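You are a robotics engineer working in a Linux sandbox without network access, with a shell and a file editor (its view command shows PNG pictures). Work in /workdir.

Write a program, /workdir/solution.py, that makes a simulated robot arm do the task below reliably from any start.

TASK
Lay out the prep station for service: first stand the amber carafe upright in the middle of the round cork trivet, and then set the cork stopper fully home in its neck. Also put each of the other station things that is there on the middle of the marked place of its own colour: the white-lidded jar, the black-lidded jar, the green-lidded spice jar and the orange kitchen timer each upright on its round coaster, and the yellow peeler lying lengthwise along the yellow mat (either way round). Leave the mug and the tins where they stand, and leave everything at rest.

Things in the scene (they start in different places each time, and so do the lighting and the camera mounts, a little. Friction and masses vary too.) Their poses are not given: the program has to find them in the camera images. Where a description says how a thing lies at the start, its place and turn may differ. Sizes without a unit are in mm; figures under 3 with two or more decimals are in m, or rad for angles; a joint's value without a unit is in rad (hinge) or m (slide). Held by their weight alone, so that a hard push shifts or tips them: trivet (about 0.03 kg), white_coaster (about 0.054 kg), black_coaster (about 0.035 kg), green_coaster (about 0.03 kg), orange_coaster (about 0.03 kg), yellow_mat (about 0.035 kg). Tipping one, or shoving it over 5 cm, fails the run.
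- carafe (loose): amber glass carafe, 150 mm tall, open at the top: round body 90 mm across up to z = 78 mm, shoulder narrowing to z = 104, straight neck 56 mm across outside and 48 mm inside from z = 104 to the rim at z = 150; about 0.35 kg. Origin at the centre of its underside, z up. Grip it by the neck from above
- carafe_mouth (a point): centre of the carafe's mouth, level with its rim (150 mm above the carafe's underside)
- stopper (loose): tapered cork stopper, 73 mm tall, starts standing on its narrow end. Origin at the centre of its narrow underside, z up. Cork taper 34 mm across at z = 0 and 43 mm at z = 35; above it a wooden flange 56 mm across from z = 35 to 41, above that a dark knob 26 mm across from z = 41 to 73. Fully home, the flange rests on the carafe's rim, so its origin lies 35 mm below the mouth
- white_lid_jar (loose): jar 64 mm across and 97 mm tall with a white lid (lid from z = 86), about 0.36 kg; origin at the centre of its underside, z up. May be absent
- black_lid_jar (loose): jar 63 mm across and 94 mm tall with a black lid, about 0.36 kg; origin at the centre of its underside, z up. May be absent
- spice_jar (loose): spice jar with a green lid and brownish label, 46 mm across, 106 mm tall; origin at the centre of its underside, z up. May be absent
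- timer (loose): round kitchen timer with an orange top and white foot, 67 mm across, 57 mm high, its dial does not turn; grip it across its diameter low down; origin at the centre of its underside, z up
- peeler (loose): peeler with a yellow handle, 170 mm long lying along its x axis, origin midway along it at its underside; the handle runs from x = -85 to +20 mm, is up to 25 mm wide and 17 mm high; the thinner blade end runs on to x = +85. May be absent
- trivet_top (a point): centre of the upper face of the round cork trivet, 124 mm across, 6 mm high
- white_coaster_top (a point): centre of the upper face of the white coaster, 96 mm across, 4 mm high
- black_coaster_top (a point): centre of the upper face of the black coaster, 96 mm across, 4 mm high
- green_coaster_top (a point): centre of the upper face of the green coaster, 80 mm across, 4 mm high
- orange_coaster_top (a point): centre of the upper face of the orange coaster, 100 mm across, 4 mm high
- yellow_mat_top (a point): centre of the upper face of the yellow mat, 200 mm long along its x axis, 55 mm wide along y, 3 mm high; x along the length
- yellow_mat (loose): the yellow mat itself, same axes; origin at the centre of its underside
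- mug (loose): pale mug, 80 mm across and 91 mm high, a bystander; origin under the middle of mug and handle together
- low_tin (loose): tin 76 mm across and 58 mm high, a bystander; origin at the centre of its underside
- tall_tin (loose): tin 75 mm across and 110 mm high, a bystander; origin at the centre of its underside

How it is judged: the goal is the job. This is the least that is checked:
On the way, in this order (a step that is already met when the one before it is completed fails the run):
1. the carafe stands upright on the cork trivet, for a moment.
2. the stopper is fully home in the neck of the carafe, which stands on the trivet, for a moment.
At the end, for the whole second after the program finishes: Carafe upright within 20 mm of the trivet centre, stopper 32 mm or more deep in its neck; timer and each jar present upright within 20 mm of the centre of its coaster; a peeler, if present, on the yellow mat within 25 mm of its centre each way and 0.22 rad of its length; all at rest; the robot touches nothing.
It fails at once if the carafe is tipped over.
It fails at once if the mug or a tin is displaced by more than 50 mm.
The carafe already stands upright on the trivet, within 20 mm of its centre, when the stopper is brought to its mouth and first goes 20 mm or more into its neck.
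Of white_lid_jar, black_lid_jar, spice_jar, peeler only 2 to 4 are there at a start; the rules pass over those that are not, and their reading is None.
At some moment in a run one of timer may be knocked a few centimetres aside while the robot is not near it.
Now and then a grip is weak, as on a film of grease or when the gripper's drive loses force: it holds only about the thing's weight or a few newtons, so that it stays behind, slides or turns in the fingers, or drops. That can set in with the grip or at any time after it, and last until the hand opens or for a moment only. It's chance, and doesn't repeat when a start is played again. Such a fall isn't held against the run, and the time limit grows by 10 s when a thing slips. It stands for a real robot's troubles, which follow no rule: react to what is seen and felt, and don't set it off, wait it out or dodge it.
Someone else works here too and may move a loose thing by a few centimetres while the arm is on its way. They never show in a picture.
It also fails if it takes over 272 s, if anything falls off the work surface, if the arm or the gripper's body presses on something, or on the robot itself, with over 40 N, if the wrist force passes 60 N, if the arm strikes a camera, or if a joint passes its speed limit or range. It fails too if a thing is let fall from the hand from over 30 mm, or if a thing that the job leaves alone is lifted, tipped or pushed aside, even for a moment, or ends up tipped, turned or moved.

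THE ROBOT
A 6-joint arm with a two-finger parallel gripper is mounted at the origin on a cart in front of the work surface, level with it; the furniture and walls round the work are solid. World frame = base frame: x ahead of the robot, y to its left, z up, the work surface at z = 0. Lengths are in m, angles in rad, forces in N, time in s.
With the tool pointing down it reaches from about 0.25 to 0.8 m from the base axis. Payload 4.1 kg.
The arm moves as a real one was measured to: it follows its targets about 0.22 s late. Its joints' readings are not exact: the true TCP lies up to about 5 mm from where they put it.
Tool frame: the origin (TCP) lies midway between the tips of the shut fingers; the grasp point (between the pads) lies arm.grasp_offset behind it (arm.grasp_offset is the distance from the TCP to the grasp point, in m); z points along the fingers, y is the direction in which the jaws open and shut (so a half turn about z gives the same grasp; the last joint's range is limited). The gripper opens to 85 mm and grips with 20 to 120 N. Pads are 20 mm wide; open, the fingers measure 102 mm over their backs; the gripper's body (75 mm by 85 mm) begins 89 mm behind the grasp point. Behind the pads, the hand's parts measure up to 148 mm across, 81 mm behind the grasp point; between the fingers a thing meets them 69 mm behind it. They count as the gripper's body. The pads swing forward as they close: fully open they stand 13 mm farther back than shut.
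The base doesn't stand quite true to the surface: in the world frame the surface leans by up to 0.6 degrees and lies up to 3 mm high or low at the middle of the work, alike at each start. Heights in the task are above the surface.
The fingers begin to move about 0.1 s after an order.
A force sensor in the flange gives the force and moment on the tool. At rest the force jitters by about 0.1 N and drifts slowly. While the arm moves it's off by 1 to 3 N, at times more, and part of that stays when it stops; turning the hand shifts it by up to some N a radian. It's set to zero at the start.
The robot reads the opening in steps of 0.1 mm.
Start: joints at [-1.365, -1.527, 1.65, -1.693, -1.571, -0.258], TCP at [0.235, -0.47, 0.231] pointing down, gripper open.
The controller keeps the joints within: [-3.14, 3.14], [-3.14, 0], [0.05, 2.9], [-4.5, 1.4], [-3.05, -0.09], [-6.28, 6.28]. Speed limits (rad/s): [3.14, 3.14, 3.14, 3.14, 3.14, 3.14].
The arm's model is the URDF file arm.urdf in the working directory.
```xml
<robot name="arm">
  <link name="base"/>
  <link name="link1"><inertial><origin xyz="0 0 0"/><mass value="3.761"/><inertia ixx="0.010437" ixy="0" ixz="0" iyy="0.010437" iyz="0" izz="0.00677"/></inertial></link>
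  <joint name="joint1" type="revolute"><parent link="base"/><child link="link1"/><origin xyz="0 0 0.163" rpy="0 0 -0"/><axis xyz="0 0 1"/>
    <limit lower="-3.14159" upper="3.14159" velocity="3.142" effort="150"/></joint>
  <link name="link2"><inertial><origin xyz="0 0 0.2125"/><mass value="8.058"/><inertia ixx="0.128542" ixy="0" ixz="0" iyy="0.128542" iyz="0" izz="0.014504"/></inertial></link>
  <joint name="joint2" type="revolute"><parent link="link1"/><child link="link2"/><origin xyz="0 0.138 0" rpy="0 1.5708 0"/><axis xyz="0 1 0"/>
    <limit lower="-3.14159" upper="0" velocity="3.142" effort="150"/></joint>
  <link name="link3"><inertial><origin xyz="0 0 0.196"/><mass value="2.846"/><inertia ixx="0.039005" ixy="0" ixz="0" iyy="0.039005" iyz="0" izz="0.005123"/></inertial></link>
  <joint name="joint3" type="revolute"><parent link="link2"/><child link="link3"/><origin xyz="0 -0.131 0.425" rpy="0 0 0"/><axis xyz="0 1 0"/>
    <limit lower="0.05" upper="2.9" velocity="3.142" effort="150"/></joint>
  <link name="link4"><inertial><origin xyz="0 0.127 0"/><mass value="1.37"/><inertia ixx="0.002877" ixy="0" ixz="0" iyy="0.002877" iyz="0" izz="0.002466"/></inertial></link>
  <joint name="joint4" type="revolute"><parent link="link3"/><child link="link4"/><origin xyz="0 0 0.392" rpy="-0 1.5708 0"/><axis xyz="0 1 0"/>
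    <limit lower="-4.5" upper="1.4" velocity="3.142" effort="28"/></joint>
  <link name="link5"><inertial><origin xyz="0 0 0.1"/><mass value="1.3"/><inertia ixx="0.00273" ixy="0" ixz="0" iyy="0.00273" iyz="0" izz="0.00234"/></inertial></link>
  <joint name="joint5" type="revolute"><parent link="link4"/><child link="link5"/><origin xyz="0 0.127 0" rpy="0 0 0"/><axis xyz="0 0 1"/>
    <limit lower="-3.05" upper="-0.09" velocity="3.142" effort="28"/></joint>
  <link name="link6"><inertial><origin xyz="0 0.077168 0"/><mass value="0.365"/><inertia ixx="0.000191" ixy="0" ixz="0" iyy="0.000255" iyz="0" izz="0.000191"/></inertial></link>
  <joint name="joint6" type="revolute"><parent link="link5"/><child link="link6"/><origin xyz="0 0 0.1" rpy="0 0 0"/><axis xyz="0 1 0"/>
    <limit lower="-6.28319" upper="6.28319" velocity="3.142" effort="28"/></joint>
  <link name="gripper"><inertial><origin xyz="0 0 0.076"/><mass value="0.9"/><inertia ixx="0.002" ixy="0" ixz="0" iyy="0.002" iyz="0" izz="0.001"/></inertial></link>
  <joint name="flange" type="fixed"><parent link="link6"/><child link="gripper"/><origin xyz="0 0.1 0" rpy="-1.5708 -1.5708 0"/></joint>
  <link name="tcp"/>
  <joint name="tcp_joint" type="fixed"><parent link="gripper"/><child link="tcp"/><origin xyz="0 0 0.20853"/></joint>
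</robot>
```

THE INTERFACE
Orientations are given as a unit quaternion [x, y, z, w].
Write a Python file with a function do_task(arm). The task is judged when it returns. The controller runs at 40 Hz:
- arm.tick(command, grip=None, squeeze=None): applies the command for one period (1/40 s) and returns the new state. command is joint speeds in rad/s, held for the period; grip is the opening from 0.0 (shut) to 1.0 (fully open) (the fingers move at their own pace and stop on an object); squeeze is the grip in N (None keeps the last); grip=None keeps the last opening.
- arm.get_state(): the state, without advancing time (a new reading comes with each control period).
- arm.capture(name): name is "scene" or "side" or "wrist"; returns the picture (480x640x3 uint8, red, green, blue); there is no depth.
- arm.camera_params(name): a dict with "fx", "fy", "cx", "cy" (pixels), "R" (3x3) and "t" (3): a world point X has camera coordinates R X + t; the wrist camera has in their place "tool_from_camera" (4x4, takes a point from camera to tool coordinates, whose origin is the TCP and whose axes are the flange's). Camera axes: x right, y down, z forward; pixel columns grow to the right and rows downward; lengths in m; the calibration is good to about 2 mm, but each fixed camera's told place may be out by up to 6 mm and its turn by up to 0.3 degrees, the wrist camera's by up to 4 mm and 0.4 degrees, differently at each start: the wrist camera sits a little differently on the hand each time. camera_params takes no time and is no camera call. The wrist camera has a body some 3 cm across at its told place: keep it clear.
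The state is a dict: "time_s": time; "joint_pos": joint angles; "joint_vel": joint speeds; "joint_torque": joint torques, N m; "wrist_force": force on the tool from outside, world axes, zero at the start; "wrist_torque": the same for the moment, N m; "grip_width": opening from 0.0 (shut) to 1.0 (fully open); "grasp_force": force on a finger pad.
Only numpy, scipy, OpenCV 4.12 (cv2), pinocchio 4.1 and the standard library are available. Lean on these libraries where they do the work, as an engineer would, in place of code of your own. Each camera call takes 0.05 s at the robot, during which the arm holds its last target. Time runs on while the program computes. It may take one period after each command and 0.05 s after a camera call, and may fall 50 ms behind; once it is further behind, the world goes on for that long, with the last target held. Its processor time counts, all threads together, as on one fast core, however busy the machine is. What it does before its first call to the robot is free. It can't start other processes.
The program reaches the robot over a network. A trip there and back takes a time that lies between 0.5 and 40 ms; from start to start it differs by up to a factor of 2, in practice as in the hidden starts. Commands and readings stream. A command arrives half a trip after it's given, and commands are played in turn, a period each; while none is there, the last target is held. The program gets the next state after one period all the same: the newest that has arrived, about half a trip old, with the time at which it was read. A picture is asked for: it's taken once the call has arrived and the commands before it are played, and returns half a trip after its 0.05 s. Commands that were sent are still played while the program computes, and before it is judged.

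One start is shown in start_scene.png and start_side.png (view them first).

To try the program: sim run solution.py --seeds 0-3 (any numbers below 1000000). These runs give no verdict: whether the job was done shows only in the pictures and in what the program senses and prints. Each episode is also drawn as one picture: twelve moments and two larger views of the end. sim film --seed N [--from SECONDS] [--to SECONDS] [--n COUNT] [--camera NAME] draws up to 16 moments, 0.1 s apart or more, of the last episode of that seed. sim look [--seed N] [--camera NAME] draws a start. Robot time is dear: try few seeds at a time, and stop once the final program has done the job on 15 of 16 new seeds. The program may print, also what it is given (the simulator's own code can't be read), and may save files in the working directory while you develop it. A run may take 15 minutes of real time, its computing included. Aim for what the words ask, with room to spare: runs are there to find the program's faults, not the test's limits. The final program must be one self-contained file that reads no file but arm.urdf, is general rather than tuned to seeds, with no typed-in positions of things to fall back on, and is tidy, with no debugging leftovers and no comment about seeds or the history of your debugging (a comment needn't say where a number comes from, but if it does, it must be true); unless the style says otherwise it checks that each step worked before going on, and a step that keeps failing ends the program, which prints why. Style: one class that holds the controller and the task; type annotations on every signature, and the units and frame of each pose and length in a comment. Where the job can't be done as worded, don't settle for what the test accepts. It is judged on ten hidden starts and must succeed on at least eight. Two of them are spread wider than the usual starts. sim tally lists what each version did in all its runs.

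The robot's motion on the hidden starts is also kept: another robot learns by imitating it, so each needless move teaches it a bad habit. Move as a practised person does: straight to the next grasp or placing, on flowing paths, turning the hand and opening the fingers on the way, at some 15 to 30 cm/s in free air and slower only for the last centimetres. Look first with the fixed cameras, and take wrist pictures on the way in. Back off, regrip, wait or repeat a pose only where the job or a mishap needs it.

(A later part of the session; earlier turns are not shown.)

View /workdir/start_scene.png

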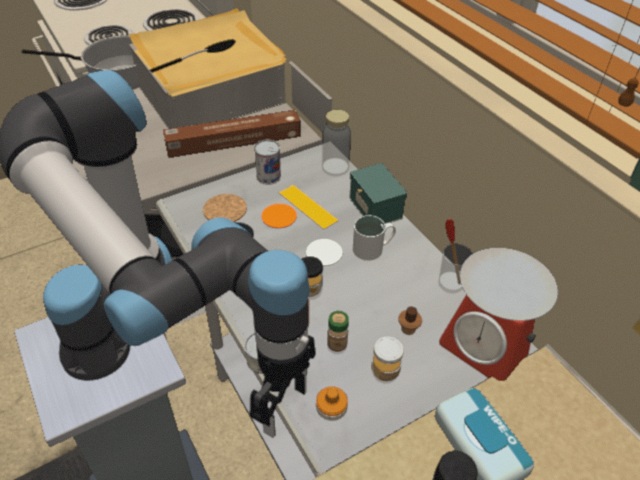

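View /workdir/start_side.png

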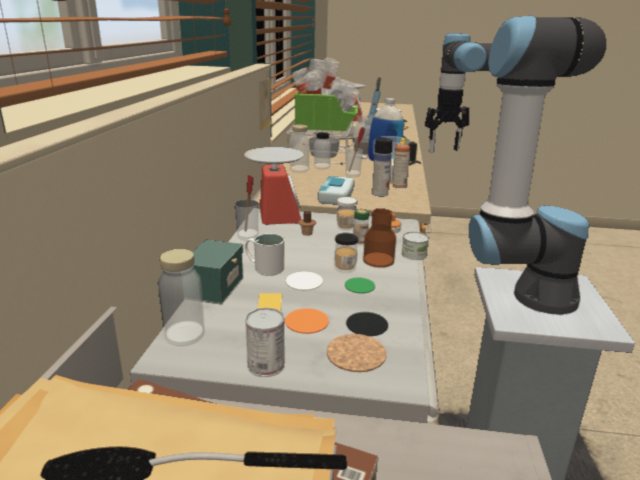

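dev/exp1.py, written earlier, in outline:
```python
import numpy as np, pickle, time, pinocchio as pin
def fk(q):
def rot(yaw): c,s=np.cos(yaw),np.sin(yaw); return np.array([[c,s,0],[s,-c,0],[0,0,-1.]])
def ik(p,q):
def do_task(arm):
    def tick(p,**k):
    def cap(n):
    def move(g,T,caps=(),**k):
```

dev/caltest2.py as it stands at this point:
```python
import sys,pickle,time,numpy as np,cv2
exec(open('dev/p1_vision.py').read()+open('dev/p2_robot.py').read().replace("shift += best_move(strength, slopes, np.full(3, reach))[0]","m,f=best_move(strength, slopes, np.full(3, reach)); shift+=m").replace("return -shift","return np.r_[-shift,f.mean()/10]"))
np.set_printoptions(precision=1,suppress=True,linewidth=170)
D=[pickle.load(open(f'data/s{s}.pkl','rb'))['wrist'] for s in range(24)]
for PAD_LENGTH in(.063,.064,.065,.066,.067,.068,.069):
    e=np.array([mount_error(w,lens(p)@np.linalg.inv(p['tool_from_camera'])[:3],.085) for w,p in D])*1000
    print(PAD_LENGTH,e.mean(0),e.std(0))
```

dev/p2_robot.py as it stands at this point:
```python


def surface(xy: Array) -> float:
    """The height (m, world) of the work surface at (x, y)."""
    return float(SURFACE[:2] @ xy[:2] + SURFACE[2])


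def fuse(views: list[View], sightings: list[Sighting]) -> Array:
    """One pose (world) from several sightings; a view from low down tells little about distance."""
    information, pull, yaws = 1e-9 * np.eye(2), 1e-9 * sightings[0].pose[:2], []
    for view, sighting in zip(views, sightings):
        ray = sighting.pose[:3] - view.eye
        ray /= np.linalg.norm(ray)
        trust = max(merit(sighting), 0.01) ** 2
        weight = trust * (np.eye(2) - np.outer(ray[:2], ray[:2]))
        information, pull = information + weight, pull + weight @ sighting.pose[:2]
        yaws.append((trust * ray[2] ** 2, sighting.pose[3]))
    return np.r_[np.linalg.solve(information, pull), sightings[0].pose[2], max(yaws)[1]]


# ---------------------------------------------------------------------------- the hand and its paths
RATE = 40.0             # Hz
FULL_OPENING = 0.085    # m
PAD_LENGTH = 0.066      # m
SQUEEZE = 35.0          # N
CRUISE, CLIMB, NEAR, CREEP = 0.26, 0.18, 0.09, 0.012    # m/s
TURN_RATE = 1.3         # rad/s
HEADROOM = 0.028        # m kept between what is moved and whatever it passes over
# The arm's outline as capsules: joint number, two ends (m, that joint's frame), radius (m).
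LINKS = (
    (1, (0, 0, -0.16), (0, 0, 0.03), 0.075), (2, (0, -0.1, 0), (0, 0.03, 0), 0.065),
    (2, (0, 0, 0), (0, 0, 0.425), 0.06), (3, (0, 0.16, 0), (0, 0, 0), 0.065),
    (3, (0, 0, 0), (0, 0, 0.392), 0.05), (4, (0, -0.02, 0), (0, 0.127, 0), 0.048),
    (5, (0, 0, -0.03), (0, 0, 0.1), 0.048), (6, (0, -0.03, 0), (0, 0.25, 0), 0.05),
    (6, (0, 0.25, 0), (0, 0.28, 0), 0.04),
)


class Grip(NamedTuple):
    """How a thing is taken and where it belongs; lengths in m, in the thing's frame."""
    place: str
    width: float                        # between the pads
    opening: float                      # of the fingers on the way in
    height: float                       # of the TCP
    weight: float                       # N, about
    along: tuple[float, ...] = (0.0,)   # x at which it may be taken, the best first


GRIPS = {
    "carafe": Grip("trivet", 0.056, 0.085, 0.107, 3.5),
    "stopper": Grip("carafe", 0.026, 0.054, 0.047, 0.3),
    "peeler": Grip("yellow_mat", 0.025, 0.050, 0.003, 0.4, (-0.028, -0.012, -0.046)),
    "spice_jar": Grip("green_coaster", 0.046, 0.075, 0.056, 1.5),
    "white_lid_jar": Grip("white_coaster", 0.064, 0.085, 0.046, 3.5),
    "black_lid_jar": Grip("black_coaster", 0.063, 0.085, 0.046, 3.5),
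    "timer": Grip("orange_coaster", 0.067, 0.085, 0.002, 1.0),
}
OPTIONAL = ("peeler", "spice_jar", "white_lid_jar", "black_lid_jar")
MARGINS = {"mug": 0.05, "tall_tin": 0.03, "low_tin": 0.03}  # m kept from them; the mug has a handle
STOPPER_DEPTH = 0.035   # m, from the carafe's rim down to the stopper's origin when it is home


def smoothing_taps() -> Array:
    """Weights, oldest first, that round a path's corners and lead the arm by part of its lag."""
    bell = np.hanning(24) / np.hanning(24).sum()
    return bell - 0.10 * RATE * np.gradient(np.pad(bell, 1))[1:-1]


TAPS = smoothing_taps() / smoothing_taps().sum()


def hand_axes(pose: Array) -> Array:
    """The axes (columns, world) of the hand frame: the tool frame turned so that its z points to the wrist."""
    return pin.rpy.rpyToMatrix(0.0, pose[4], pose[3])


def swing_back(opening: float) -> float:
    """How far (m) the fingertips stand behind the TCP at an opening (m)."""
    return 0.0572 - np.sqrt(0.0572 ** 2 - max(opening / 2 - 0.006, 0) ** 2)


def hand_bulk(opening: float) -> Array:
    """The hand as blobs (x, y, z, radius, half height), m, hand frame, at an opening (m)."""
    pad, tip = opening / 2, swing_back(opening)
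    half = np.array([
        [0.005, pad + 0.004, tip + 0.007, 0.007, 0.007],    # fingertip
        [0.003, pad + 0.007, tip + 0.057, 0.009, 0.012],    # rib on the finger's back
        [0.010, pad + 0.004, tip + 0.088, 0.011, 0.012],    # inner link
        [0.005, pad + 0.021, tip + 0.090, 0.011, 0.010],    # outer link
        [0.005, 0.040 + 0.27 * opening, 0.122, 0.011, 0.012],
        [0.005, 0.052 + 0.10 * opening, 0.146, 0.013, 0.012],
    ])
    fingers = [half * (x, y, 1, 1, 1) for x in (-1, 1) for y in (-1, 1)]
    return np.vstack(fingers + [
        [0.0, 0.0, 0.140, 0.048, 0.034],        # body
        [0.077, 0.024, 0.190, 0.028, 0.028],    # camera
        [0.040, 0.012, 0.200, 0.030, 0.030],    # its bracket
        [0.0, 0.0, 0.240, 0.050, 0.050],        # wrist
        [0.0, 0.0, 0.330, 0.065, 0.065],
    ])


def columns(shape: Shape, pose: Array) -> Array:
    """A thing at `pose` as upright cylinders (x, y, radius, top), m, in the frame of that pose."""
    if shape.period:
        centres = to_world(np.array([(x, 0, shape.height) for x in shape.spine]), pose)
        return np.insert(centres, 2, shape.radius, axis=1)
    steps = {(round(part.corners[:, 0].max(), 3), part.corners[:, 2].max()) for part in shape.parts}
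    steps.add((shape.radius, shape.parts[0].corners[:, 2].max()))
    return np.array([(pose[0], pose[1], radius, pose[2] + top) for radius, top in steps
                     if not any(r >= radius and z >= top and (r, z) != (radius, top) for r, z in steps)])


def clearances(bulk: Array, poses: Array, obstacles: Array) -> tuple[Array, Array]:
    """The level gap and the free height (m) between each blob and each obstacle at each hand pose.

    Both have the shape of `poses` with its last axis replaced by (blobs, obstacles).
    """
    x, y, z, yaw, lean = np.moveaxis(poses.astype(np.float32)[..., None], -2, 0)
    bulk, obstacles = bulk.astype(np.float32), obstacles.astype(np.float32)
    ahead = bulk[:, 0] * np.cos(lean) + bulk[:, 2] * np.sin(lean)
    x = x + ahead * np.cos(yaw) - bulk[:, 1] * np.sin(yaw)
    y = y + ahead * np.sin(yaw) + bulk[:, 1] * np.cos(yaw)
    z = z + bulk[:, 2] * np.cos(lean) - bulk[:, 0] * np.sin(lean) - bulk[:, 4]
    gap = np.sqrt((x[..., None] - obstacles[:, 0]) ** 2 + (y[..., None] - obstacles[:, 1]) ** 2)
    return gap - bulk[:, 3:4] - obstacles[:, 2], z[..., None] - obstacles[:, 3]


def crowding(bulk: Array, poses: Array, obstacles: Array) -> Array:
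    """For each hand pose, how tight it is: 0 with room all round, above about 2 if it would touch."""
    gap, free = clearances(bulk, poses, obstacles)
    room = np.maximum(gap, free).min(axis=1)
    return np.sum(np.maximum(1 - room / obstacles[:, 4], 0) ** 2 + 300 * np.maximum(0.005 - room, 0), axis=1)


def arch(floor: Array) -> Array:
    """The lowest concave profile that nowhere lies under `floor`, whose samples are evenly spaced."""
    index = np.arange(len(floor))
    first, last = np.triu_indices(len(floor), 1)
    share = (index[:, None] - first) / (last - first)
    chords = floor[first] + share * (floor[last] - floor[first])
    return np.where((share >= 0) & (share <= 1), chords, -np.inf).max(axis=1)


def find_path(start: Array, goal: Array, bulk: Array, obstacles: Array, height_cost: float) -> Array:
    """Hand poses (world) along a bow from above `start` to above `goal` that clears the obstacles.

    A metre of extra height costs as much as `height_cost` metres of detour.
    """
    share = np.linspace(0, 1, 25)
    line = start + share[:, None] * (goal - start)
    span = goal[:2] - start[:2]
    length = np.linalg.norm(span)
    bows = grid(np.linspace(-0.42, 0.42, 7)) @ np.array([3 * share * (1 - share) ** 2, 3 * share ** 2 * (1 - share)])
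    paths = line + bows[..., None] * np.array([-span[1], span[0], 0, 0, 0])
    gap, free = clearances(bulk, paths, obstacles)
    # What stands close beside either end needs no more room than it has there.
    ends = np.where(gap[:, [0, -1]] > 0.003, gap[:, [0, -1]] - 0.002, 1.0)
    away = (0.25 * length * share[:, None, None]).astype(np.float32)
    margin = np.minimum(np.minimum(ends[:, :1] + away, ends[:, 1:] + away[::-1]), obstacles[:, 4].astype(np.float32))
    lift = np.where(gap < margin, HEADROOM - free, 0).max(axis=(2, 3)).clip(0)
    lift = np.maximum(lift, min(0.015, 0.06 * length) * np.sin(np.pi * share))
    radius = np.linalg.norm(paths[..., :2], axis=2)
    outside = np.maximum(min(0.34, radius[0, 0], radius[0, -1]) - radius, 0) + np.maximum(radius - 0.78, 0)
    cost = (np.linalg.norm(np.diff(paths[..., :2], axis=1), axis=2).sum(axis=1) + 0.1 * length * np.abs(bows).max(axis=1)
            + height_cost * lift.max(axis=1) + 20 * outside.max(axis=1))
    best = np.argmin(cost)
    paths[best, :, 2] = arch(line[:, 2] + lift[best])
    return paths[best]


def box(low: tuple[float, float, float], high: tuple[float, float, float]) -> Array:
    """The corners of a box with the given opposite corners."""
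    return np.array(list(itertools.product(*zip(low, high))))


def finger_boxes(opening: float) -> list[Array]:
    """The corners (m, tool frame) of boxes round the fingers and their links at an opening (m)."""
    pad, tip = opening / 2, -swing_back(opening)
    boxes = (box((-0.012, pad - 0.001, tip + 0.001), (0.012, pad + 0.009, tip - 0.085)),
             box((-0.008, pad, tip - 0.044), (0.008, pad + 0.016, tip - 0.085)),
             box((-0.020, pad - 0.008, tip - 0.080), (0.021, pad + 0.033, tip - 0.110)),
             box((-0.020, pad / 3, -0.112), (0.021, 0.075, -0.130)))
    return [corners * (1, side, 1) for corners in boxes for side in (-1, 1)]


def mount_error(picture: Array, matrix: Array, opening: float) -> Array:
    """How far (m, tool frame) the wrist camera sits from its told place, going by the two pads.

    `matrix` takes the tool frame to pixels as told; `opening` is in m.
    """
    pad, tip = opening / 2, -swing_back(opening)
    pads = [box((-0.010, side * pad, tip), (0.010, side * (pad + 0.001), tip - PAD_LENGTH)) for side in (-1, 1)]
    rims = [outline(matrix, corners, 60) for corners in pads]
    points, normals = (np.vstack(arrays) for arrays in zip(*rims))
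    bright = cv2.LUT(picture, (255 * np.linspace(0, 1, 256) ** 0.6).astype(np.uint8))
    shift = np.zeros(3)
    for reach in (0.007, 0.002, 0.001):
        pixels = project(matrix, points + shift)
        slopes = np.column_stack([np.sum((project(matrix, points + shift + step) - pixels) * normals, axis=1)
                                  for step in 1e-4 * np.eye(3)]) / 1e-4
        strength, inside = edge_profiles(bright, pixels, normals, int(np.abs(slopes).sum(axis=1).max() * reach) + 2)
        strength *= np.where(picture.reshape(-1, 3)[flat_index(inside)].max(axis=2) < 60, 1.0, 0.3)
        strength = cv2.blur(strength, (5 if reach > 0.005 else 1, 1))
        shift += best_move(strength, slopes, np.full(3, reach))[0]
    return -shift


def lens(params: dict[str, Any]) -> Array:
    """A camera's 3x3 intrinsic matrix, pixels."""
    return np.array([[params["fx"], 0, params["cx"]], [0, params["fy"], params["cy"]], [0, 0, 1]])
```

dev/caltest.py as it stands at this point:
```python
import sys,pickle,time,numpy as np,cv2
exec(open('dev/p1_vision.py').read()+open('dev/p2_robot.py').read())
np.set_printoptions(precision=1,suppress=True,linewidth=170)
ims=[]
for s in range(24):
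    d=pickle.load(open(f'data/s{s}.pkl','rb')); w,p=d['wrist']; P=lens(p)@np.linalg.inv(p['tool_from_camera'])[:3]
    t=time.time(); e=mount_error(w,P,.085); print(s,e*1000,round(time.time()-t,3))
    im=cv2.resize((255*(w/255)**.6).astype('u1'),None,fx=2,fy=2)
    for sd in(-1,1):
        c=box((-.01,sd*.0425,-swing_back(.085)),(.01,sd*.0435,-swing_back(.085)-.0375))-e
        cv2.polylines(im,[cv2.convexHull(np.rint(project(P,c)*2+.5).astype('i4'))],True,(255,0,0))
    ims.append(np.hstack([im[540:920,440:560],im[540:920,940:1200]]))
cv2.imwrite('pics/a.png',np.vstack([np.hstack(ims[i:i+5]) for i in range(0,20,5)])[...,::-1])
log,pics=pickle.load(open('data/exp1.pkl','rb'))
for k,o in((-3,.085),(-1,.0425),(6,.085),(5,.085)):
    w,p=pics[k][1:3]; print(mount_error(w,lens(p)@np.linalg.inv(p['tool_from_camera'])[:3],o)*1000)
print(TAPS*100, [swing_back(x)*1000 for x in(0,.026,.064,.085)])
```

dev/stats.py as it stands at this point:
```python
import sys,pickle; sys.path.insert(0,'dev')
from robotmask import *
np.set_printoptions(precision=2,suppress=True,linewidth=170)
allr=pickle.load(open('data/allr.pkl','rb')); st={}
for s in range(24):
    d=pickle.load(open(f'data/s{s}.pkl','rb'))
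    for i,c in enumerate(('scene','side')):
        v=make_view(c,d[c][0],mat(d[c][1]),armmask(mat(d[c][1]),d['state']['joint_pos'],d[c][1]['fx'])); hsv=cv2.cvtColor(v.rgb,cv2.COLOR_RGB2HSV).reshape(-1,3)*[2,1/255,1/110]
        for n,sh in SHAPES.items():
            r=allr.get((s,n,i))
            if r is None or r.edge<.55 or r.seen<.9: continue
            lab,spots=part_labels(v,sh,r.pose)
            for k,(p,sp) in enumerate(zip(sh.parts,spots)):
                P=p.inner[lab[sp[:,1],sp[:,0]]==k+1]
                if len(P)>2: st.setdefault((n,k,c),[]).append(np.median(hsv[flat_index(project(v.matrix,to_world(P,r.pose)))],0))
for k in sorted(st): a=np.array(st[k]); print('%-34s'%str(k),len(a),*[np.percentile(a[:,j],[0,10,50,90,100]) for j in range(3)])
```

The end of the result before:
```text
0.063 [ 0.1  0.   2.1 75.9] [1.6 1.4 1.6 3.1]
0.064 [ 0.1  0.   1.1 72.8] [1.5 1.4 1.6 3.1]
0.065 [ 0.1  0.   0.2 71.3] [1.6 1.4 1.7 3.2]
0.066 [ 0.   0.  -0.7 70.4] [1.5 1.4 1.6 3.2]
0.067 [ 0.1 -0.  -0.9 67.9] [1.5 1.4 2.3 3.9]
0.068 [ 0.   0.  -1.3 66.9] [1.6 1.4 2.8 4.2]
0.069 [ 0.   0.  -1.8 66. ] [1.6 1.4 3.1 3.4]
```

```bash
cd /workdir; sed -i 's/for PAD_LENGTH in.*/for PAD_LENGTH in(.06,.061,.062,.0625):/' dev/caltest2.py; python dev/caltest2.py
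cat > dev/p3_task.py <<'E'


# ---------------------------------------------------------------------------- the robot at work
class PrepStation:
    """The arm's controller and the task.

    A *hand pose* is (x, y, z, yaw, lean), m and rad, world frame: the TCP's pose and the tool's lean
    from the vertical towards its camera side. The hand follows a smoothed trail of a point, the
    carrot, that runs along a route of hand poses; the route may be changed on the way.
    """

    def __init__(self, arm: Any) -> None:
        self.arm = arm
        self.model = pin.buildModelFromUrdf("arm.urdf")
        self.data = self.model.createData()
        self.tcp = self.model.getFrameId("tcp")
        self.state = arm.get_state()
        self.joints = np.array(self.state["joint_pos"])         # joint targets, rad
        self.forces: deque[Array] = deque([self.state["wrist_force"]], maxlen=12)  # N, world
        self.carrot = np.zeros(5)                               # hand pose
        self.carrot = self.hand()
        self.trail = deque([self.carrot] * len(TAPS), maxlen=len(TAPS))
        self.route: deque[tuple[Array, float]] = deque()        # hand pose, speed towards it in m/s
        self.opening = FULL_OPENING                             # ordered, m
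        self.mount = np.zeros(3)                                # wrist camera's mount error, m, tool frame
        self.aim = {"scene": np.zeros(2), "side": np.zeros(2)}  # fixed cameras' errors, pixels
        self.poses: dict[str, Array] = {}                       # of the things found, world
        self.exact: set[str] = set()                            # things whose pose comes from close by
        self.load: str | None = None                            # the thing in the hand
        self.load_pose = np.zeros(4)                            # its pose in the hand frame
        self.load_width = 0.0                                   # the opening when it was gripped, m
        self.survey_job: Iterator[bool] | None = None           # picture work that is done on the way
        self.glance_job: Iterator[bool] | None = None

    # ------------------------------------------------------------------ motion
    def tool_frame(self, joints: Array) -> Array:
        """The tool's 4x4 pose (m, world) at the given joint angles (rad)."""
        pin.framesForwardKinematics(self.model, self.data, joints)
        return self.data.oMf[self.tcp].homogeneous

    def hand(self) -> Array:
        """The measured hand pose."""
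        frame = self.tool_frame(self.state["joint_pos"])
        yaw = self.carrot[3] + wrap(np.arctan2(frame[0, 1], -frame[1, 1]) - self.carrot[3])
        return np.r_[frame[:3, 3], yaw, np.arctan2(-frame[2, 0], -frame[2, 2])]

    def width(self) -> float:
        """The measured opening, m."""
        return self.state["grip_width"] * FULL_OPENING

    def solve(self, pose: Array) -> Array:
        """The joint angles (rad) next to the present targets that give a hand pose."""
        joints, axes = self.joints.copy(), hand_axes(pose) * (1, -1, -1)
        for _ in range(3):
            frame = self.tool_frame(joints)
            error = np.r_[pose[:3] - frame[:3, 3], pin.log3(axes @ frame[:3, :3].T)]
            jacobian = pin.computeFrameJacobian(self.model, self.data, joints, self.tcp, pin.LOCAL_WORLD_ALIGNED)
            joints += np.linalg.solve(jacobian.T @ jacobian + 1e-5 * np.eye(6), jacobian.T @ error)
        return np.clip(joints, self.model.lowerPositionLimit + 0.02, self.model.upperPositionLimit - 0.02)

    def advance(self) -> None:
        """Move the carrot along the route by one period."""
        left = 1 / RATE
        while self.route and left > 0:
            target, speed = self.route[0]
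            step = target - self.carrot
            needed = max(np.linalg.norm(step[:3]) / speed, np.linalg.norm(step[3:]) / TURN_RATE)
            self.carrot = self.route.popleft()[0] if needed <= left else self.carrot + step * left / needed
            left -= needed
        self.trail.append(self.carrot)

    def command(self, periods: int = 1) -> None:
        """Send one command that covers so many periods of the route."""
        for _ in range(periods):
            self.advance()
        speeds = (self.solve(TAPS @ np.array(self.trail)) - self.joints) * RATE
        speeds /= max(1.0, np.abs(speeds).max() / 2.8)
        self.joints += speeds / RATE
        self.state = self.arm.tick(speeds, grip=self.opening / FULL_OPENING, squeeze=SQUEEZE)
        self.forces.append(self.state["wrist_force"])

    def tick(self) -> None:
        """One control period: a command, then a slice of any picture work that is under way."""
        self.command()
        if self.glance_job is not None:
            self.glance_job = self.glance_job if next(self.glance_job, False) else None
        elif self.survey_job is not None:
            self.survey_job = self.survey_job if next(self.survey_job, False) else None

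    def wait(self, seconds: float) -> None:
        """Let the motion and the picture work go on for a time (s)."""
        for _ in range(round(seconds * RATE)):
            self.tick()

    def halt(self, rise: float = 0.0) -> None:
        """Drop the route and stop where the hand is now, or `rise` (m) above that."""
        self.route.clear()
        self.carrot = self.hand() + (0, 0, rise, 0, 0)
        self.trail.extend([self.carrot] * len(TAPS))

    def arrived(self) -> bool:
        """Whether the route is at its end and the hand within 1.5 mm of it."""
        return not self.route and np.linalg.norm(self.hand()[:3] - self.carrot[:3]) < 0.0015

    def rest_force(self) -> Array:
        """The force reading (N, world) of the last moments, to measure a touch against."""
        return np.median(self.forces, axis=0)

    # ------------------------------------------------------------------ room
    def obstacles(self, without: tuple[str, ...] = ()) -> Array:
        """Upright cylinders (x, y, radius, top, margin), m, world, for all that stands on the table."""
        rows = [np.c_[FIXTURES, np.full(len(FIXTURES), 0.02)]]
        for name, pose in self.poses.items():
            if name not in without and name != self.load and SHAPES[name].height > 0.01:
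                cylinders = columns(SHAPES[name], pose)
                rows.append(np.c_[cylinders, np.full(len(cylinders), MARGINS.get(name, 0.02))])
        return np.vstack(rows)

    def bulk(self, opening: float) -> Array:
        """The hand at an opening (m) and its load as blobs, as for `hand_bulk`."""
        if self.load is None:
            return hand_bulk(opening)
        x, y, radius, _ = columns(SHAPES[self.load], self.load_pose).T
        return np.vstack([hand_bulk(opening), np.c_[x, y, np.full(len(x), self.load_pose[2]), radius, 0 * x]])

    def roomiest(self, options: Array, bulk: Array, obstacles: Array, extra: Any = 0.0) -> tuple[int, float]:
        """Of several hand poses, the one with the most room for the least turning, and its cost.

        The options' yaws are brought within half a turn of the camera pointing away from the base.
        """
        outward = np.arctan2(options[:, 1], options[:, 0])
        options[:, 3] = outward + wrap(options[:, 3] - outward)
        twist = np.abs(options[:, 3] - outward)
        cost = (crowding(bulk, options, obstacles) + 0.25 * np.abs(options[:, 3] - self.carrot[3])
                + 0.1 * twist ** 2 + extra)
        return int(np.argmin(cost)), float(cost.min())

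    def plan(self, goal: Array, rise: float, descent: float, without: tuple[str, ...] = ()) -> None:
        """Route the hand up by `rise` (m), across to `descent` (m) above the hand pose `goal`, and down."""
        start, above = self.carrot + (0, 0, rise, 0, 0), goal + (0, 0, descent, 0, 0)
        path = find_path(start, above, self.bulk(self.opening), self.obstacles(without), 1.0 if self.load else 0.3)
        left = np.r_[np.cumsum(np.linalg.norm(np.diff(path[::-1, :3], axis=0), axis=1))[::-1], 0]
        left += path[-1, 2] - above[2]
        self.route = deque([(path[0], CLIMB)])
        self.route.extend((pose, min(CRUISE, 0.14 + 1.5 * distance)) for pose, distance in zip(path[1:], left[1:]))
        self.route.extend([(above, CLIMB), (goal, NEAR)])

    def bend(self, shift: Array) -> None:
        """Shift the route's end by a small change of hand pose, as soon as can be done gently."""
        share, last, route = 0.0, self.carrot, deque()
        for pose, speed in self.route or [(self.carrot, NEAR)]:
            length = np.linalg.norm(pose[:3] - last[:3])
            if share < 1 and length > 0.02:
                route.append((last + (pose - last) * 0.01 / length + shift, speed))
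            share, last = min(1.0, share + length / 0.02), pose
            route.append((pose + share * shift, speed))
        route[-1] = (last + shift, route[-1][1])
        self.route = route

    # ------------------------------------------------------------------ looking
    def snap(self, camera: str) -> tuple[Array, Array]:
        """A picture and the joint angles (rad) when it was taken; the route runs on across the call."""
        self.command(2)
        before = self.state
        picture = self.arm.capture(camera)
        after = self.arm.get_state()
        self.command(2)
        times = [before["time_s"], after["time_s"]]
        joints = np.array([before["joint_pos"], after["joint_pos"]])
        return picture, np.array([np.interp(times[1] - SHUTTER, times, angles) for angles in joints.T])

    def wrist_matrix(self) -> Array:
        """The 3x4 matrix that takes the tool frame (m) to the wrist camera's pixels."""
        params = self.arm.camera_params("wrist")
        placed = np.array(params["tool_from_camera"])
        placed[:3, 3] += self.mount
        return lens(params) @ np.linalg.inv(placed)[:3]

    def view(self, camera: str, picture: Array, joints: Array) -> View:
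        """Make a picture that was taken at the given joint angles (rad) ready to measure in."""
        frame, robot = self.tool_frame(joints), np.zeros((480, 640), np.uint8)
        if camera == "wrist":
            matrix = self.wrist_matrix() @ np.linalg.inv(frame)
        else:
            params = self.arm.camera_params(camera)
            intrinsics = lens(params)
            intrinsics[:2, 2] += self.aim[camera]
            matrix = intrinsics @ np.c_[params["R"], params["t"]]
            for joint, first, last, radius in LINKS:
                ends = np.array([self.data.oMi[joint].act(np.array(end, float)) for end in (first, last)])
                depth = max(np.min(ends @ matrix[2, :3] + matrix[2, 3]), 0.2)
                cv2.line(robot, *np.rint(project(matrix, ends)).astype(int).tolist(), 1,
                         int(2 * radius * params["fx"] / depth))
        for corners in finger_boxes(self.width()):
            paint(robot, project(matrix @ frame, corners), 1)
        for part in SHAPES[self.load].parts if self.load else ():
            paint(robot, project(matrix @ frame, to_world(part.corners * 1.08, self.load_pose) * (1, -1, -1)), 1)
        return make_view(camera, picture, matrix, cv2.dilate(robot, np.ones((5, 5))))

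    def backdrop(self, view: View, without: str) -> Backdrop:
        """What all known things but one should look like in a view."""
        return make_backdrop(view, [(SHAPES[name], pose) for name, pose in self.poses.items()
                                    if name not in (without, self.load)])

    def rest_height(self, name: str, xy: Array) -> float:
        """The height (m, world) of a thing's origin when it rests at (x, y)."""
        height = 0.0
        for other, pose in self.poses.items():
            shape = SHAPES[other]
            if shape.height < 0.01 < SHAPES[name].height:
                below = columns(shape, pose)
                if np.linalg.norm(below[:, :2] - xy[:2], axis=1).min() < shape.radius + 0.01:
                    height = max(height, shape.height)
            elif (name, other) == ("stopper", "carafe") and np.linalg.norm(pose[:2] - xy[:2]) < 0.02:
                return pose[2] + shape.height - STOPPER_DEPTH
        return surface(xy) + height

    def peaks(self, name: str, views: list[View], backdrops: list[Backdrop], found: list[Array]) -> Iterator[bool]:
        """Add to `found` the few poses (world) on the whole table that fit a thing's colours best."""
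        shape = SHAPES[name]
        axes = [np.arange(low + 0.01, high, 0.01) for low, high in zip(TABLE_LOW, TABLE_HIGH)]
        cells = np.stack(np.meshgrid(*axes, indexing="ij"), axis=-1)
        taken = self.obstacles((name,)) if shape.height > 0.01 else FIXTURES
        free = np.ones(cells.shape[:2], bool)
        for x, y, radius in taken[:, :3]:
            free &= np.hypot(cells[..., 0] - x, cells[..., 1] - y) > radius + shape.radius - 0.025
        if shape.period:
            hint = np.zeros(free.shape, np.uint8)
            for view, backdrop in zip(views, backdrops):
                index = flat_index(project(view.matrix, np.dstack([cells, np.full(free.shape, 0.005)])))
                hint |= (view.bits.ravel()[index] & ~backdrop.colour.ravel()[index] & BIT["yellow"]) > 0
            free &= cv2.dilate(hint, np.ones((7, 7))) > 0
        turns = np.arange(0, shape.period, np.pi / 12) if shape.period else np.zeros(1)
        middle = (TABLE_LOW + TABLE_HIGH) / 2
        scores = np.zeros((len(turns), *free.shape), np.float32)
        for view, backdrop in zip(views, backdrops):
            for number, turn in enumerate(turns):
                layer = np.full(free.shape, -1, np.float32)
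                layer[free] = colour_scores(view, backdrop, shape, np.r_[middle, 0, turn], cells[free] - middle)
                scores[number] += layer + cv2.dilate(layer, np.ones((3, 3)))
                if number % 8 == 0:
                    yield True
        for _ in range(4):
            number, row, column = np.unravel_index(np.argmax(scores), scores.shape)
            xy = cells[row, column]
            found.append(np.r_[xy, self.rest_height(name, xy), turns[number]])
            scores[:, np.linalg.norm(cells - xy, axis=2) < 0.035] = -9

    def survey(self, views: list[View], names: list[str]) -> Iterator[bool]:
        """Check the named things against the fixed cameras' views, and search for those not confirmed."""
        errors: list[list[Array]] = [[] for _ in views]
        for name in names:
            if name == self.load:
                continue
            shape, known = SHAPES[name], self.poses.get(name)
            backdrops = [self.backdrop(view, name) for view in views]
            best, best_sightings = 0.4, None
            if known is not None:
                best_sightings = [measure(view, backdrop, shape, known, 0.012)
                                  for view, backdrop in zip(views, backdrops)]
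                best = sum(map(merit, best_sightings))
                if name in self.exact:
                    for view, sighting, error in zip(views, best_sightings, errors):
                        if merit(sighting) > 0.6 and sighting.seen > 0.8:
                            error.append(project(view.matrix, sighting.pose[:3]) - project(view.matrix, known[:3]))
                yield True
            if known is None or best < 1.0:
                candidates: list[Array] = []
                yield from self.peaks(name, views, backdrops, candidates)
                if name in self.exact:
                    best += 0.3
                for pose in candidates:
                    sightings = [measure(view, backdrop, shape, pose, 0.012)
                                 for view, backdrop in zip(views, backdrops)]
                    if sum(map(merit, sightings)) > max(best, 0.4):
                        best, best_sightings = sum(map(merit, sightings)), sightings
                    yield True
            if self.poses.get(name) is known and name != self.load:
                self.believe(name, fuse(views, best_sightings) if best_sightings else None, best)
        for view, error in zip(views, errors):
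            if len(error) >= 3:
                self.aim[view.camera] += np.median(error, axis=0)

    def believe(self, name: str, pose: Array | None, evidence: float) -> None:
        """Take in what the fixed cameras make of a thing: a pose (world) and the merit of it."""
        if pose is None or (evidence < -0.1 and name not in MARGINS):
            self.poses.pop(name, None)
            self.exact.discard(name)
        elif name not in self.exact or (evidence > 0.6 and np.linalg.norm(pose[:2] - self.poses[name][:2]) > 0.014):
            if evidence > 0.4:
                self.poses[name] = np.r_[pose[:2], self.rest_height(name, pose), pose[3]]
                self.exact.discard(name)

    def start_survey(self, names: list[str] | None = None) -> None:
        """Take the fixed cameras' pictures; they are worked through while the hand moves on."""
        self.survey_job = None
        views = [self.view(camera, *self.snap(camera)) for camera in self.aim]
        self.survey_job = self.survey(views, names or list(SHAPES))

    def finish_survey(self) -> None:
        """Keep the hand going until the survey is through."""
        while self.survey_job is not None:
            self.tick()

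    def in_frame(self, name: str, matrix: Array, border: float) -> bool:
        """Whether a thing's middle is more than `border` pixels inside the picture of a 3x4 camera matrix."""
        pixel = project(matrix, self.poses[name][:3] + (0, 0, 0.7 * SHAPES[name].height))
        return bool(border < pixel[0] < 640 - border and border < pixel[1] < 450 - border)

    def refine(self, view: View, name: str, reach: float, least_seen: float) -> bool:
        """Measure a thing in a wrist view within `reach` (m) of where it should be; whether it was found."""
        shape, known, backdrop = SHAPES[name], self.poses[name], self.backdrop(view, name)
        guesses = [known]
        if name == "peeler":
            guesses.append(np.r_[to_world(np.array([-0.065, 0, 0]), known), known[3] + np.pi])
        sightings = [measure(view, backdrop, shape, guess, 0.01) for guess in guesses]
        if reach > 0.01 and max(map(merit, sightings)) < 0.85:
            sightings.append(measure(view, backdrop, shape, max(sightings, key=merit).pose, reach))
        best = max(sightings, key=merit)
        if best.seen < least_seen or best.edge < 0.5 or best.colour < 0:
            return False
        self.poses[name] = np.r_[best.pose[:2], self.rest_height(name, best.pose), best.pose[3]]
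        self.exact.add(name)
        return True

    def refine_others(self, view: View, done: str) -> Iterator[bool]:
        """Measure the things in a wrist view that only the fixed cameras have seen so far."""
        for name in list(self.poses):
            if name not in (done, self.load, *self.exact) and name in self.poses and self.in_frame(name, view.matrix, 20):
                self.refine(view, name, 0.01, 0.7)
                yield True

    def glance(self, name: str, reach: float = 0.055) -> bool:
        """Take a wrist picture and measure a thing in it, within `reach` (m); whether it was found."""
        view = self.view("wrist", *self.snap("wrist"))
        self.command()
        self.glance_job = self.refine_others(view, name)
        return name in self.poses and self.refine(view, name, reach, 0.4)

    # ------------------------------------------------------------------ picking and placing
    def grasp_options(self, name: str) -> tuple[Array, Array]:
        """The ways to take a thing: hand poses in the thing's frame, and what each costs in itself."""
        grip = GRIPS[name]
        yaws = (0, np.pi) if SHAPES[name].period else np.arange(0, 2 * np.pi, np.pi / 24)
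        options = [(x, 0, grip.height, yaw, 0) for x in grip.along for yaw in yaws]
        return np.array(options), np.repeat(0.3 * np.arange(len(grip.along)), len(yaws))

    def hand_poses(self, relative: Array, pose: Array) -> Array:
        """Hand poses given in the frame of a thing at `pose`, in the world frame, turned the near way."""
        yaw = self.carrot[3] + wrap(relative[..., 3] + pose[3] - self.carrot[3])
        return np.concatenate([to_world(relative[..., :3], pose), yaw[..., None], relative[..., 4:]], axis=-1)

    def goal_pose(self, name: str) -> Array:
        """The pose (world) at which a thing belongs."""
        place = GRIPS[name].place
        depth = STOPPER_DEPTH if name == "stopper" else 0.0
        return self.poses[place] + (0, 0, SHAPES[place].height - depth, 0)

    def best_grasp(self, name: str) -> tuple[Array, float]:
        """The best hand pose in a thing's frame at which to take it, and the cost of taking and placing."""
        grip, (options, extra) = GRIPS[name], self.grasp_options(name)
        obstacles = self.obstacles((name, grip.place))
        if grip.place in self.poses:
            ways = [crowding(hand_bulk(grip.width + RELEASE),
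                             self.hand_poses(options, self.goal_pose(name) + (0, 0, 0, turn)), obstacles)
                    for turn in (0, np.pi)]
            extra = extra + (np.min(ways, axis=0) if SHAPES[name].period else np.min(ways))
        best, cost = self.roomiest(self.hand_poses(options, self.poses[name]), hand_bulk(grip.opening),
                                   self.obstacles((name,)), extra)
        return options[best], cost

    def best_release(self, name: str) -> Array:
        """The best hand pose, in the frame of the goal pose, at which to set the load down."""
        turns = np.array([0, np.pi]) if SHAPES[name].period else np.arange(0, 2 * np.pi, np.pi / 24)
        yaws = turns - self.load_pose[3]
        options = np.array([(*to_world(-self.load_pose[:3], np.array([0, 0, 0, yaw])), yaw, 0) for yaw in yaws])
        best, _ = self.roomiest(self.hand_poses(options, self.goal_pose(name)), hand_bulk(GRIPS[name].width + RELEASE),
                                self.obstacles((GRIPS[name].place,)))
        return options[best]

    def slipped(self) -> bool:
        """Whether the fingers have lost the load."""
        return self.load is not None and abs(self.width() - self.load_width) > 0.005

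    def close_in(self, watched: str, aim: Callable[[bool], Array], rise: float, hover: float, blind: float) -> bool:
        """Travel to the hand pose that `aim` gives, correcting by wrist pictures of the watched thing.

        `aim(True)` may choose the pose anew, `aim(False)` follows the thing with the last choice. The hand
        first goes up by `rise`, comes straight down from `hover` above the goal and takes no pictures under
        `blind` above it (all m). Returns at that height, still moving, with whether the thing was seen.
        """
        without = (watched,) if self.load else ()
        goal, clear_at = aim(True), self.carrot[2] + rise - 0.01
        opening = self.opening if self.load else GRIPS[watched].opening
        self.plan(goal, rise, hover, without)
        last_look, seen = -1.0, False
        while not self.slipped() and watched in self.poses:
            self.tick()
            hand, now = self.hand(), self.state["time_s"]
            distance = np.linalg.norm(hand[:2] - goal[:2])
            if hand[2] > clear_at or not rise:
                self.opening = opening
            if abs(self.forces[-1][2] - self.rest_force()[2]) > BUMP:
                self.halt(0.003)
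                return False
            if distance < 0.004 and hand[2] < goal[2] + blind and len(self.route) < 3 and last_look > 0:
                return seen
            matrix = self.wrist_matrix() @ np.linalg.inv(self.tool_frame(self.state["joint_pos"]))
            if now - last_look > 0.4 and distance < 0.13 and watched in self.poses and self.in_frame(watched, matrix, 50):
                last_look, seen = now, self.glance(watched)
                if not seen and not self.load and distance < 0.01 and hand[2] < goal[2] + blind + 0.03:
                    self.halt()
                    return False
            if watched in self.poses:
                shift = aim(False) - goal
                size = max(np.linalg.norm(shift[:2]), 0.05 * abs(shift[3]))
                if size > (0.006 if self.carrot[2] < goal[2] + hover and distance < 0.03 else 0.02):
                    if distance < 0.05:
                        self.halt()
                    goal = aim(True)
                    self.plan(goal, max(0.0, clear_at - self.carrot[2]) if hand[2] < clear_at and not seen else 0.0,
                              hover, without)
                elif size > 0.0005:
                    self.bend(shift)
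                    goal = goal + shift
        return False

    def follower(self, choose: Callable[[], Array], anchor: Callable[[], Array]) -> Callable[[bool], Array]:
        """An `aim` for `close_in`: the hand pose that `choose` gives in the frame of the pose `anchor`."""
        relative, yaw = np.zeros(5), 0.0

        def aim(anew: bool) -> Array:
            nonlocal relative, yaw
            relative = choose() if anew else relative
            pose = self.hand_poses(relative, anchor())
            yaw = np.arctan2(pose[1], pose[0]) if anew else yaw
            yaw += wrap(pose[3] - yaw)
            return np.r_[pose[:3], yaw, pose[4]]

        return aim

    def come_down(self, limit: float) -> bool:
        """Run the route to its end, unless a push of `limit` (N) from below stops it; whether one did."""
        rest = self.rest_force()[2]
        while not self.arrived() and not self.slipped():
            self.command()
            if self.forces[-1][2] - rest > limit:
                self.halt(0.0003)
                return True
        return False

    def pick(self, name: str, rise: float) -> bool:
        """Go up by `rise` (m), then to a thing, and grip it; whether it is in the hand."""
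        grip, shape = GRIPS[name], SHAPES[name]
        depth = shape.height - grip.height - swing_back(grip.opening)
        aim = self.follower(lambda: self.best_grasp(name)[0], lambda: self.poses[name])
        if not self.close_in(name, aim, rise, depth + 0.045, depth + 0.015):
            print(f"{name}: not where it was expected")
            return False
        goal = self.route[-1][0] if self.route else self.carrot
        if self.come_down(6.0):
            if self.carrot[2] > goal[2] + 0.008:
                print(f"{name}: the fingers met something on the way in")
                return False
            self.route.append((self.carrot + (0, 0, 0.003, 0, 0), NEAR))
        self.opening = 0.0
        self.wait(0.15)
        widths = deque(maxlen=4)
        while len(widths) < 4 or np.ptp(widths) > 0.0004:
            self.tick()
            widths.append(self.width())
        if abs(self.width() - grip.width) > 0.008:
            print(f"{name}: the fingers closed to {self.width() * 1000:.0f} mm")
            return False
        hand, pose = self.hand(), self.poses[name]
        ahead = (pose[:2] - hand[:2]) @ (np.cos(hand[3]), np.sin(hand[3]))
        self.load, self.load_width = name, self.width()
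        self.load_pose = np.array([ahead, 0, pose[2] - hand[2], np.pi * round((pose[3] - hand[3]) / np.pi)])
        return True

    def place(self, name: str) -> bool:
        """Carry the load to its place and lower it until it stands; whether it is there, still held."""
        grip = GRIPS[name]
        depth = STOPPER_DEPTH if name == "stopper" else 0.0
        short = np.array([0, 0, 0.007, 0])
        aim = self.follower(lambda: self.best_release(name), lambda: self.goal_pose(name) + short)
        self.close_in(grip.place, aim, 0.025, depth + 0.028, depth + 0.018)
        if self.slipped() or grip.place not in self.poses:
            return False
        goal = aim(False) - (0, 0, short[2], 0, 0)
        if np.linalg.norm(self.hand()[:2] - goal[:2]) > 0.008:
            return False
        self.route = deque([(goal + (0, 0, short[2], 0, 0), 0.05), (goal - (0, 0, 0.012, 0, 0), CREEP)])
        touched = self.come_down(2.5 + 0.6 * grip.weight)
        print(name, "touch", touched, (self.hand() - goal)[:3] * 1000)
        return not self.slipped()

    def let_go(self) -> None:
        """Open the fingers and note where the load was left."""
        name, self.load = self.load, None
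        hand = self.hand()
        at = to_world(self.load_pose[:3], hand)
        self.poses[name] = np.r_[at[:2], self.rest_height(name, at), hand[3] + self.load_pose[3]]
        self.exact.add(name)
        self.opening = min(FULL_OPENING, GRIPS[name].width + RELEASE)
        self.start_survey()

    # ------------------------------------------------------------------ the task
    def in_place(self, name: str) -> bool:
        """Whether a thing is known to be on the middle of its place."""
        if name not in self.poses or GRIPS[name].place not in self.poses:
            return False
        error = self.poses[name] - self.goal_pose(name)
        turned = SHAPES[name].period and abs(wrap(error[3], np.pi)) > 0.12
        return np.linalg.norm(error[:2]) < 0.012 and not turned

    def next_thing(self) -> str | None:
        """What to move next: the carafe, the stopper, then whatever is easiest to get at and to place."""
        todo = [name for name in GRIPS if not self.in_place(name) and (name in self.poses or name not in OPTIONAL)]
        for name in ("carafe", "stopper"):
            if name in todo:
                return name
        costs = {name: self.best_grasp(name)[1] + np.linalg.norm(self.poses[name][:2] - self.carrot[:2])
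                 - (name == "peeler") if name in self.poses else np.inf for name in todo}
        return min(costs, key=costs.get, default=None)

    def run(self) -> None:
        """Do the task."""
        self.mount = mount_error(self.arm.capture("wrist"), self.wrist_matrix(), self.width())
        self.start_survey()
        for _ in self.survey_job:
            pass
        rise, tries = 0.0, dict.fromkeys(GRIPS, 0)
        while (name := self.next_thing()) is not None:
            tries[name] += 1
            print(f"{self.state['time_s']:.1f} {name}")
            if tries[name] > 1:
                raise RuntimeError(f"{name} would not stay on its place")
            if not self.pick(name, rise):
                raise RuntimeError("pick")
            if not self.place(name):
                self.wait(1.0); self.snap("wrist"); self.snap("scene"); self.snap("side")
                raise RuntimeError("place")
            self.let_go()
            self.glance(name, 0.01)
            print("  off", (self.poses[name] - self.goal_pose(name)) * 1000)
            rise = SHAPES[name].height - GRIPS[name].height + 0.02
        self.route.append((self.carrot + (0, 0, rise + 0.05, 0, 0), CLIMB))
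        self.come_down(50)


def do_task(arm: Any) -> None:
    """Lay out the prep station, or print why that could not be done."""
    try:
        PrepStation(arm).run()
    except RuntimeError as reason:
        print(f"Stopped: {reason}")
E
python - <<'E'
s=open('dev/p2_robot.py').read()
s=s.replace("TURN_RATE =","RELEASE = 0.018         # m by which the fingers open to let go\nBUMP = 9.0              # N of sudden push that mean a collision\nSHUTTER = 0.05          # s from a picture's moment to the first reading after it\nTURN_RATE =")
open('dev/p2_robot.py','w').write(s)
E
cat > dev/timing.py <<'E'
import sys,pickle,time,numpy as np,cv2
exec(open('dev/p1_vision.py').read()+open('dev/p2_robot.py').read())
sys.path.insert(0,'dev'); from exp1 import fk
np.set_printoptions(precision=1,suppress=True,linewidth=170)
log,pics=pickle.load(open('data/exp1.pkl','rb'))
allr=pickle.load(open('data/allr.pkl','rb'))
for k in(5,6,7,8,9,12):
  n,im,p,a,b,_=pics[k]; T=p['tool_from_camera'].copy(); T[:3,3]+=[.0014,-.0012,0.0]
  for q,tag in((a['joint_pos'],'before'),(b['joint_pos'],'after')):
    P=lens(p)@np.linalg.inv(fk(q)@T)[:3]; r=np.zeros((480,640),'u1')
    for c in finger_boxes(.085): paint(r,project(P@fk(q),c),1)
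    t=time.time(); v=make_view('wrist',im,P,r); t1=time.time(); bd=make_backdrop(v,[]); out=[]
    for nm in('black_coaster','white_coaster','green_coaster','carafe','spice_jar','orange_coaster','stopper'):
        s=measure(v,bd,SHAPES[nm],allr[0,nm,1].pose,.03); out.append('%s %.2f %.2f'%(s.pose[:2]*1000,s.colour,s.edge) if s.seen>.5 else ' '*23)
    print(k,'%6s'%tag,*out,'%.3f %.3f %.3f'%(b['time_s']-a['time_s'],t1-t,time.time()-t1))
E
python dev/timing.py
```

```text
0.06 [ 0.   0.   4.1 75.4] [1.5 1.4 1.7 3.9]
0.061 [ 0.1  0.   3.8 77.7] [1.5 1.4 1.7 3.7]
0.062 [ 0.1 -0.   2.9 77.9] [1.6 1.4 1.7 3.3]
0.0625 [ 0.1  0.   2.6 77.3] [1.6 1.4 1.7 3.3]
5 before [575.3 -47.6] 1.00 0.84 [461.9  26.8] 0.61 0.70                         [ 549.5 -243.3] 0.68 0.63 [ 464.5 -112.6] 0.80 0.78                         [ 682.1 -138.3] 1.00 0.67 0.050 0.014 0.023
5  after [575.3 -47.6] 1.00 0.84 [461.9  26.8] 0.61 0.70                         [ 549.5 -243.3] 0.68 0.61 [ 464.5 -112.3] 0.80 0.77                         [ 682.1 -138.3] 1.00 0.67 0.050 0.011 0.022
6 before [572.9 -48.9] 1.00 0.83 [459.5  24.8] 0.78 0.69                         [ 547.7 -243.6] 1.00 0.60                                                 [ 679.8 -139.7] 1.00 0.71 0.050 0.009 0.022
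6  after [572.9 -48.7] 1.00 0.84 [459.5  24.8] 0.78 0.69                         [ 547.7 -243.6] 1.00 0.59                                                 [ 679.8 -139.7] 1.00 0.71 0.050 0.008 0.022
7 before [572.7 -49. ] 1.00 0.84 [459.2  23.9] 0.83 0.67 [445.5 163.2] 0.61 0.82 [ 547.1 -243.6] 1.00 0.58 [ 463.  -112.8] 0.91 0.74                         [ 679.2 -140.1] 1.00 0.72 0.050 0.009 0.024
7  after [571.6 -39.8] 1.00 0.84 [458.2  33.7] 0.83 0.66 [444.5 172.7] 0.61 0.82 [ 546.1 -234.6] 1.00 0.59 [ 461.9 -103.4] 0.90 0.75                         [ 678.2 -130.7] 1.00 0.72 0.050 0.009 0.024
8 before [571.8 -52.7] 1.00 0.84 [459.  20.] 0.78 0.63 [444.8 158.7] 0.89 0.81 [ 546.  -247.1] 0.85 0.56 [ 462.2 -115.4] 0.89 0.76 [560.2 194.9] 1.00 0.80                         0.058 0.009 0.024
8  after [569.8 -34.8] 1.00 0.84 [456.6  37.8] 0.72 0.63 [442.9 176.7] 0.89 0.81 [ 544.  -229.1] 0.85 0.57 [460.3 -97.8] 0.89 0.76 [558.1 212.3] 1.00 0.81                         0.058 0.009 0.026
9 before [570.5 -51.3] 1.00 0.83 [457.9  20.5] 1.00 0.58 [443.9 159.3] 0.67 0.80                         [ 460.9 -112.8] 0.93 0.75 [558.9 195.1] 1.00 0.82                         0.050 0.009 0.023
9  after [568.6 -36.3] 1.00 0.83 [456.1  35.3] 1.00 0.58 [442.1 174.5] 0.61 0.80                         [459.  -97.9] 0.93 0.76 [557. 210.] 1.00 0.82                         0.050 0.009 0.023
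12 before                         [457.4  19.1] 1.00 0.48 [442.9 157.7] 1.00 0.79                                                 [557.6 193. ] 1.00 0.82                         0.050 0.009 0.018
12  after                         [457.4  19.1] 1.00 0.47 [442.9 157.7] 1.00 0.79                                                 [557.6 193. ] 1.00 0.82                         0.050 0.012 0.019
```

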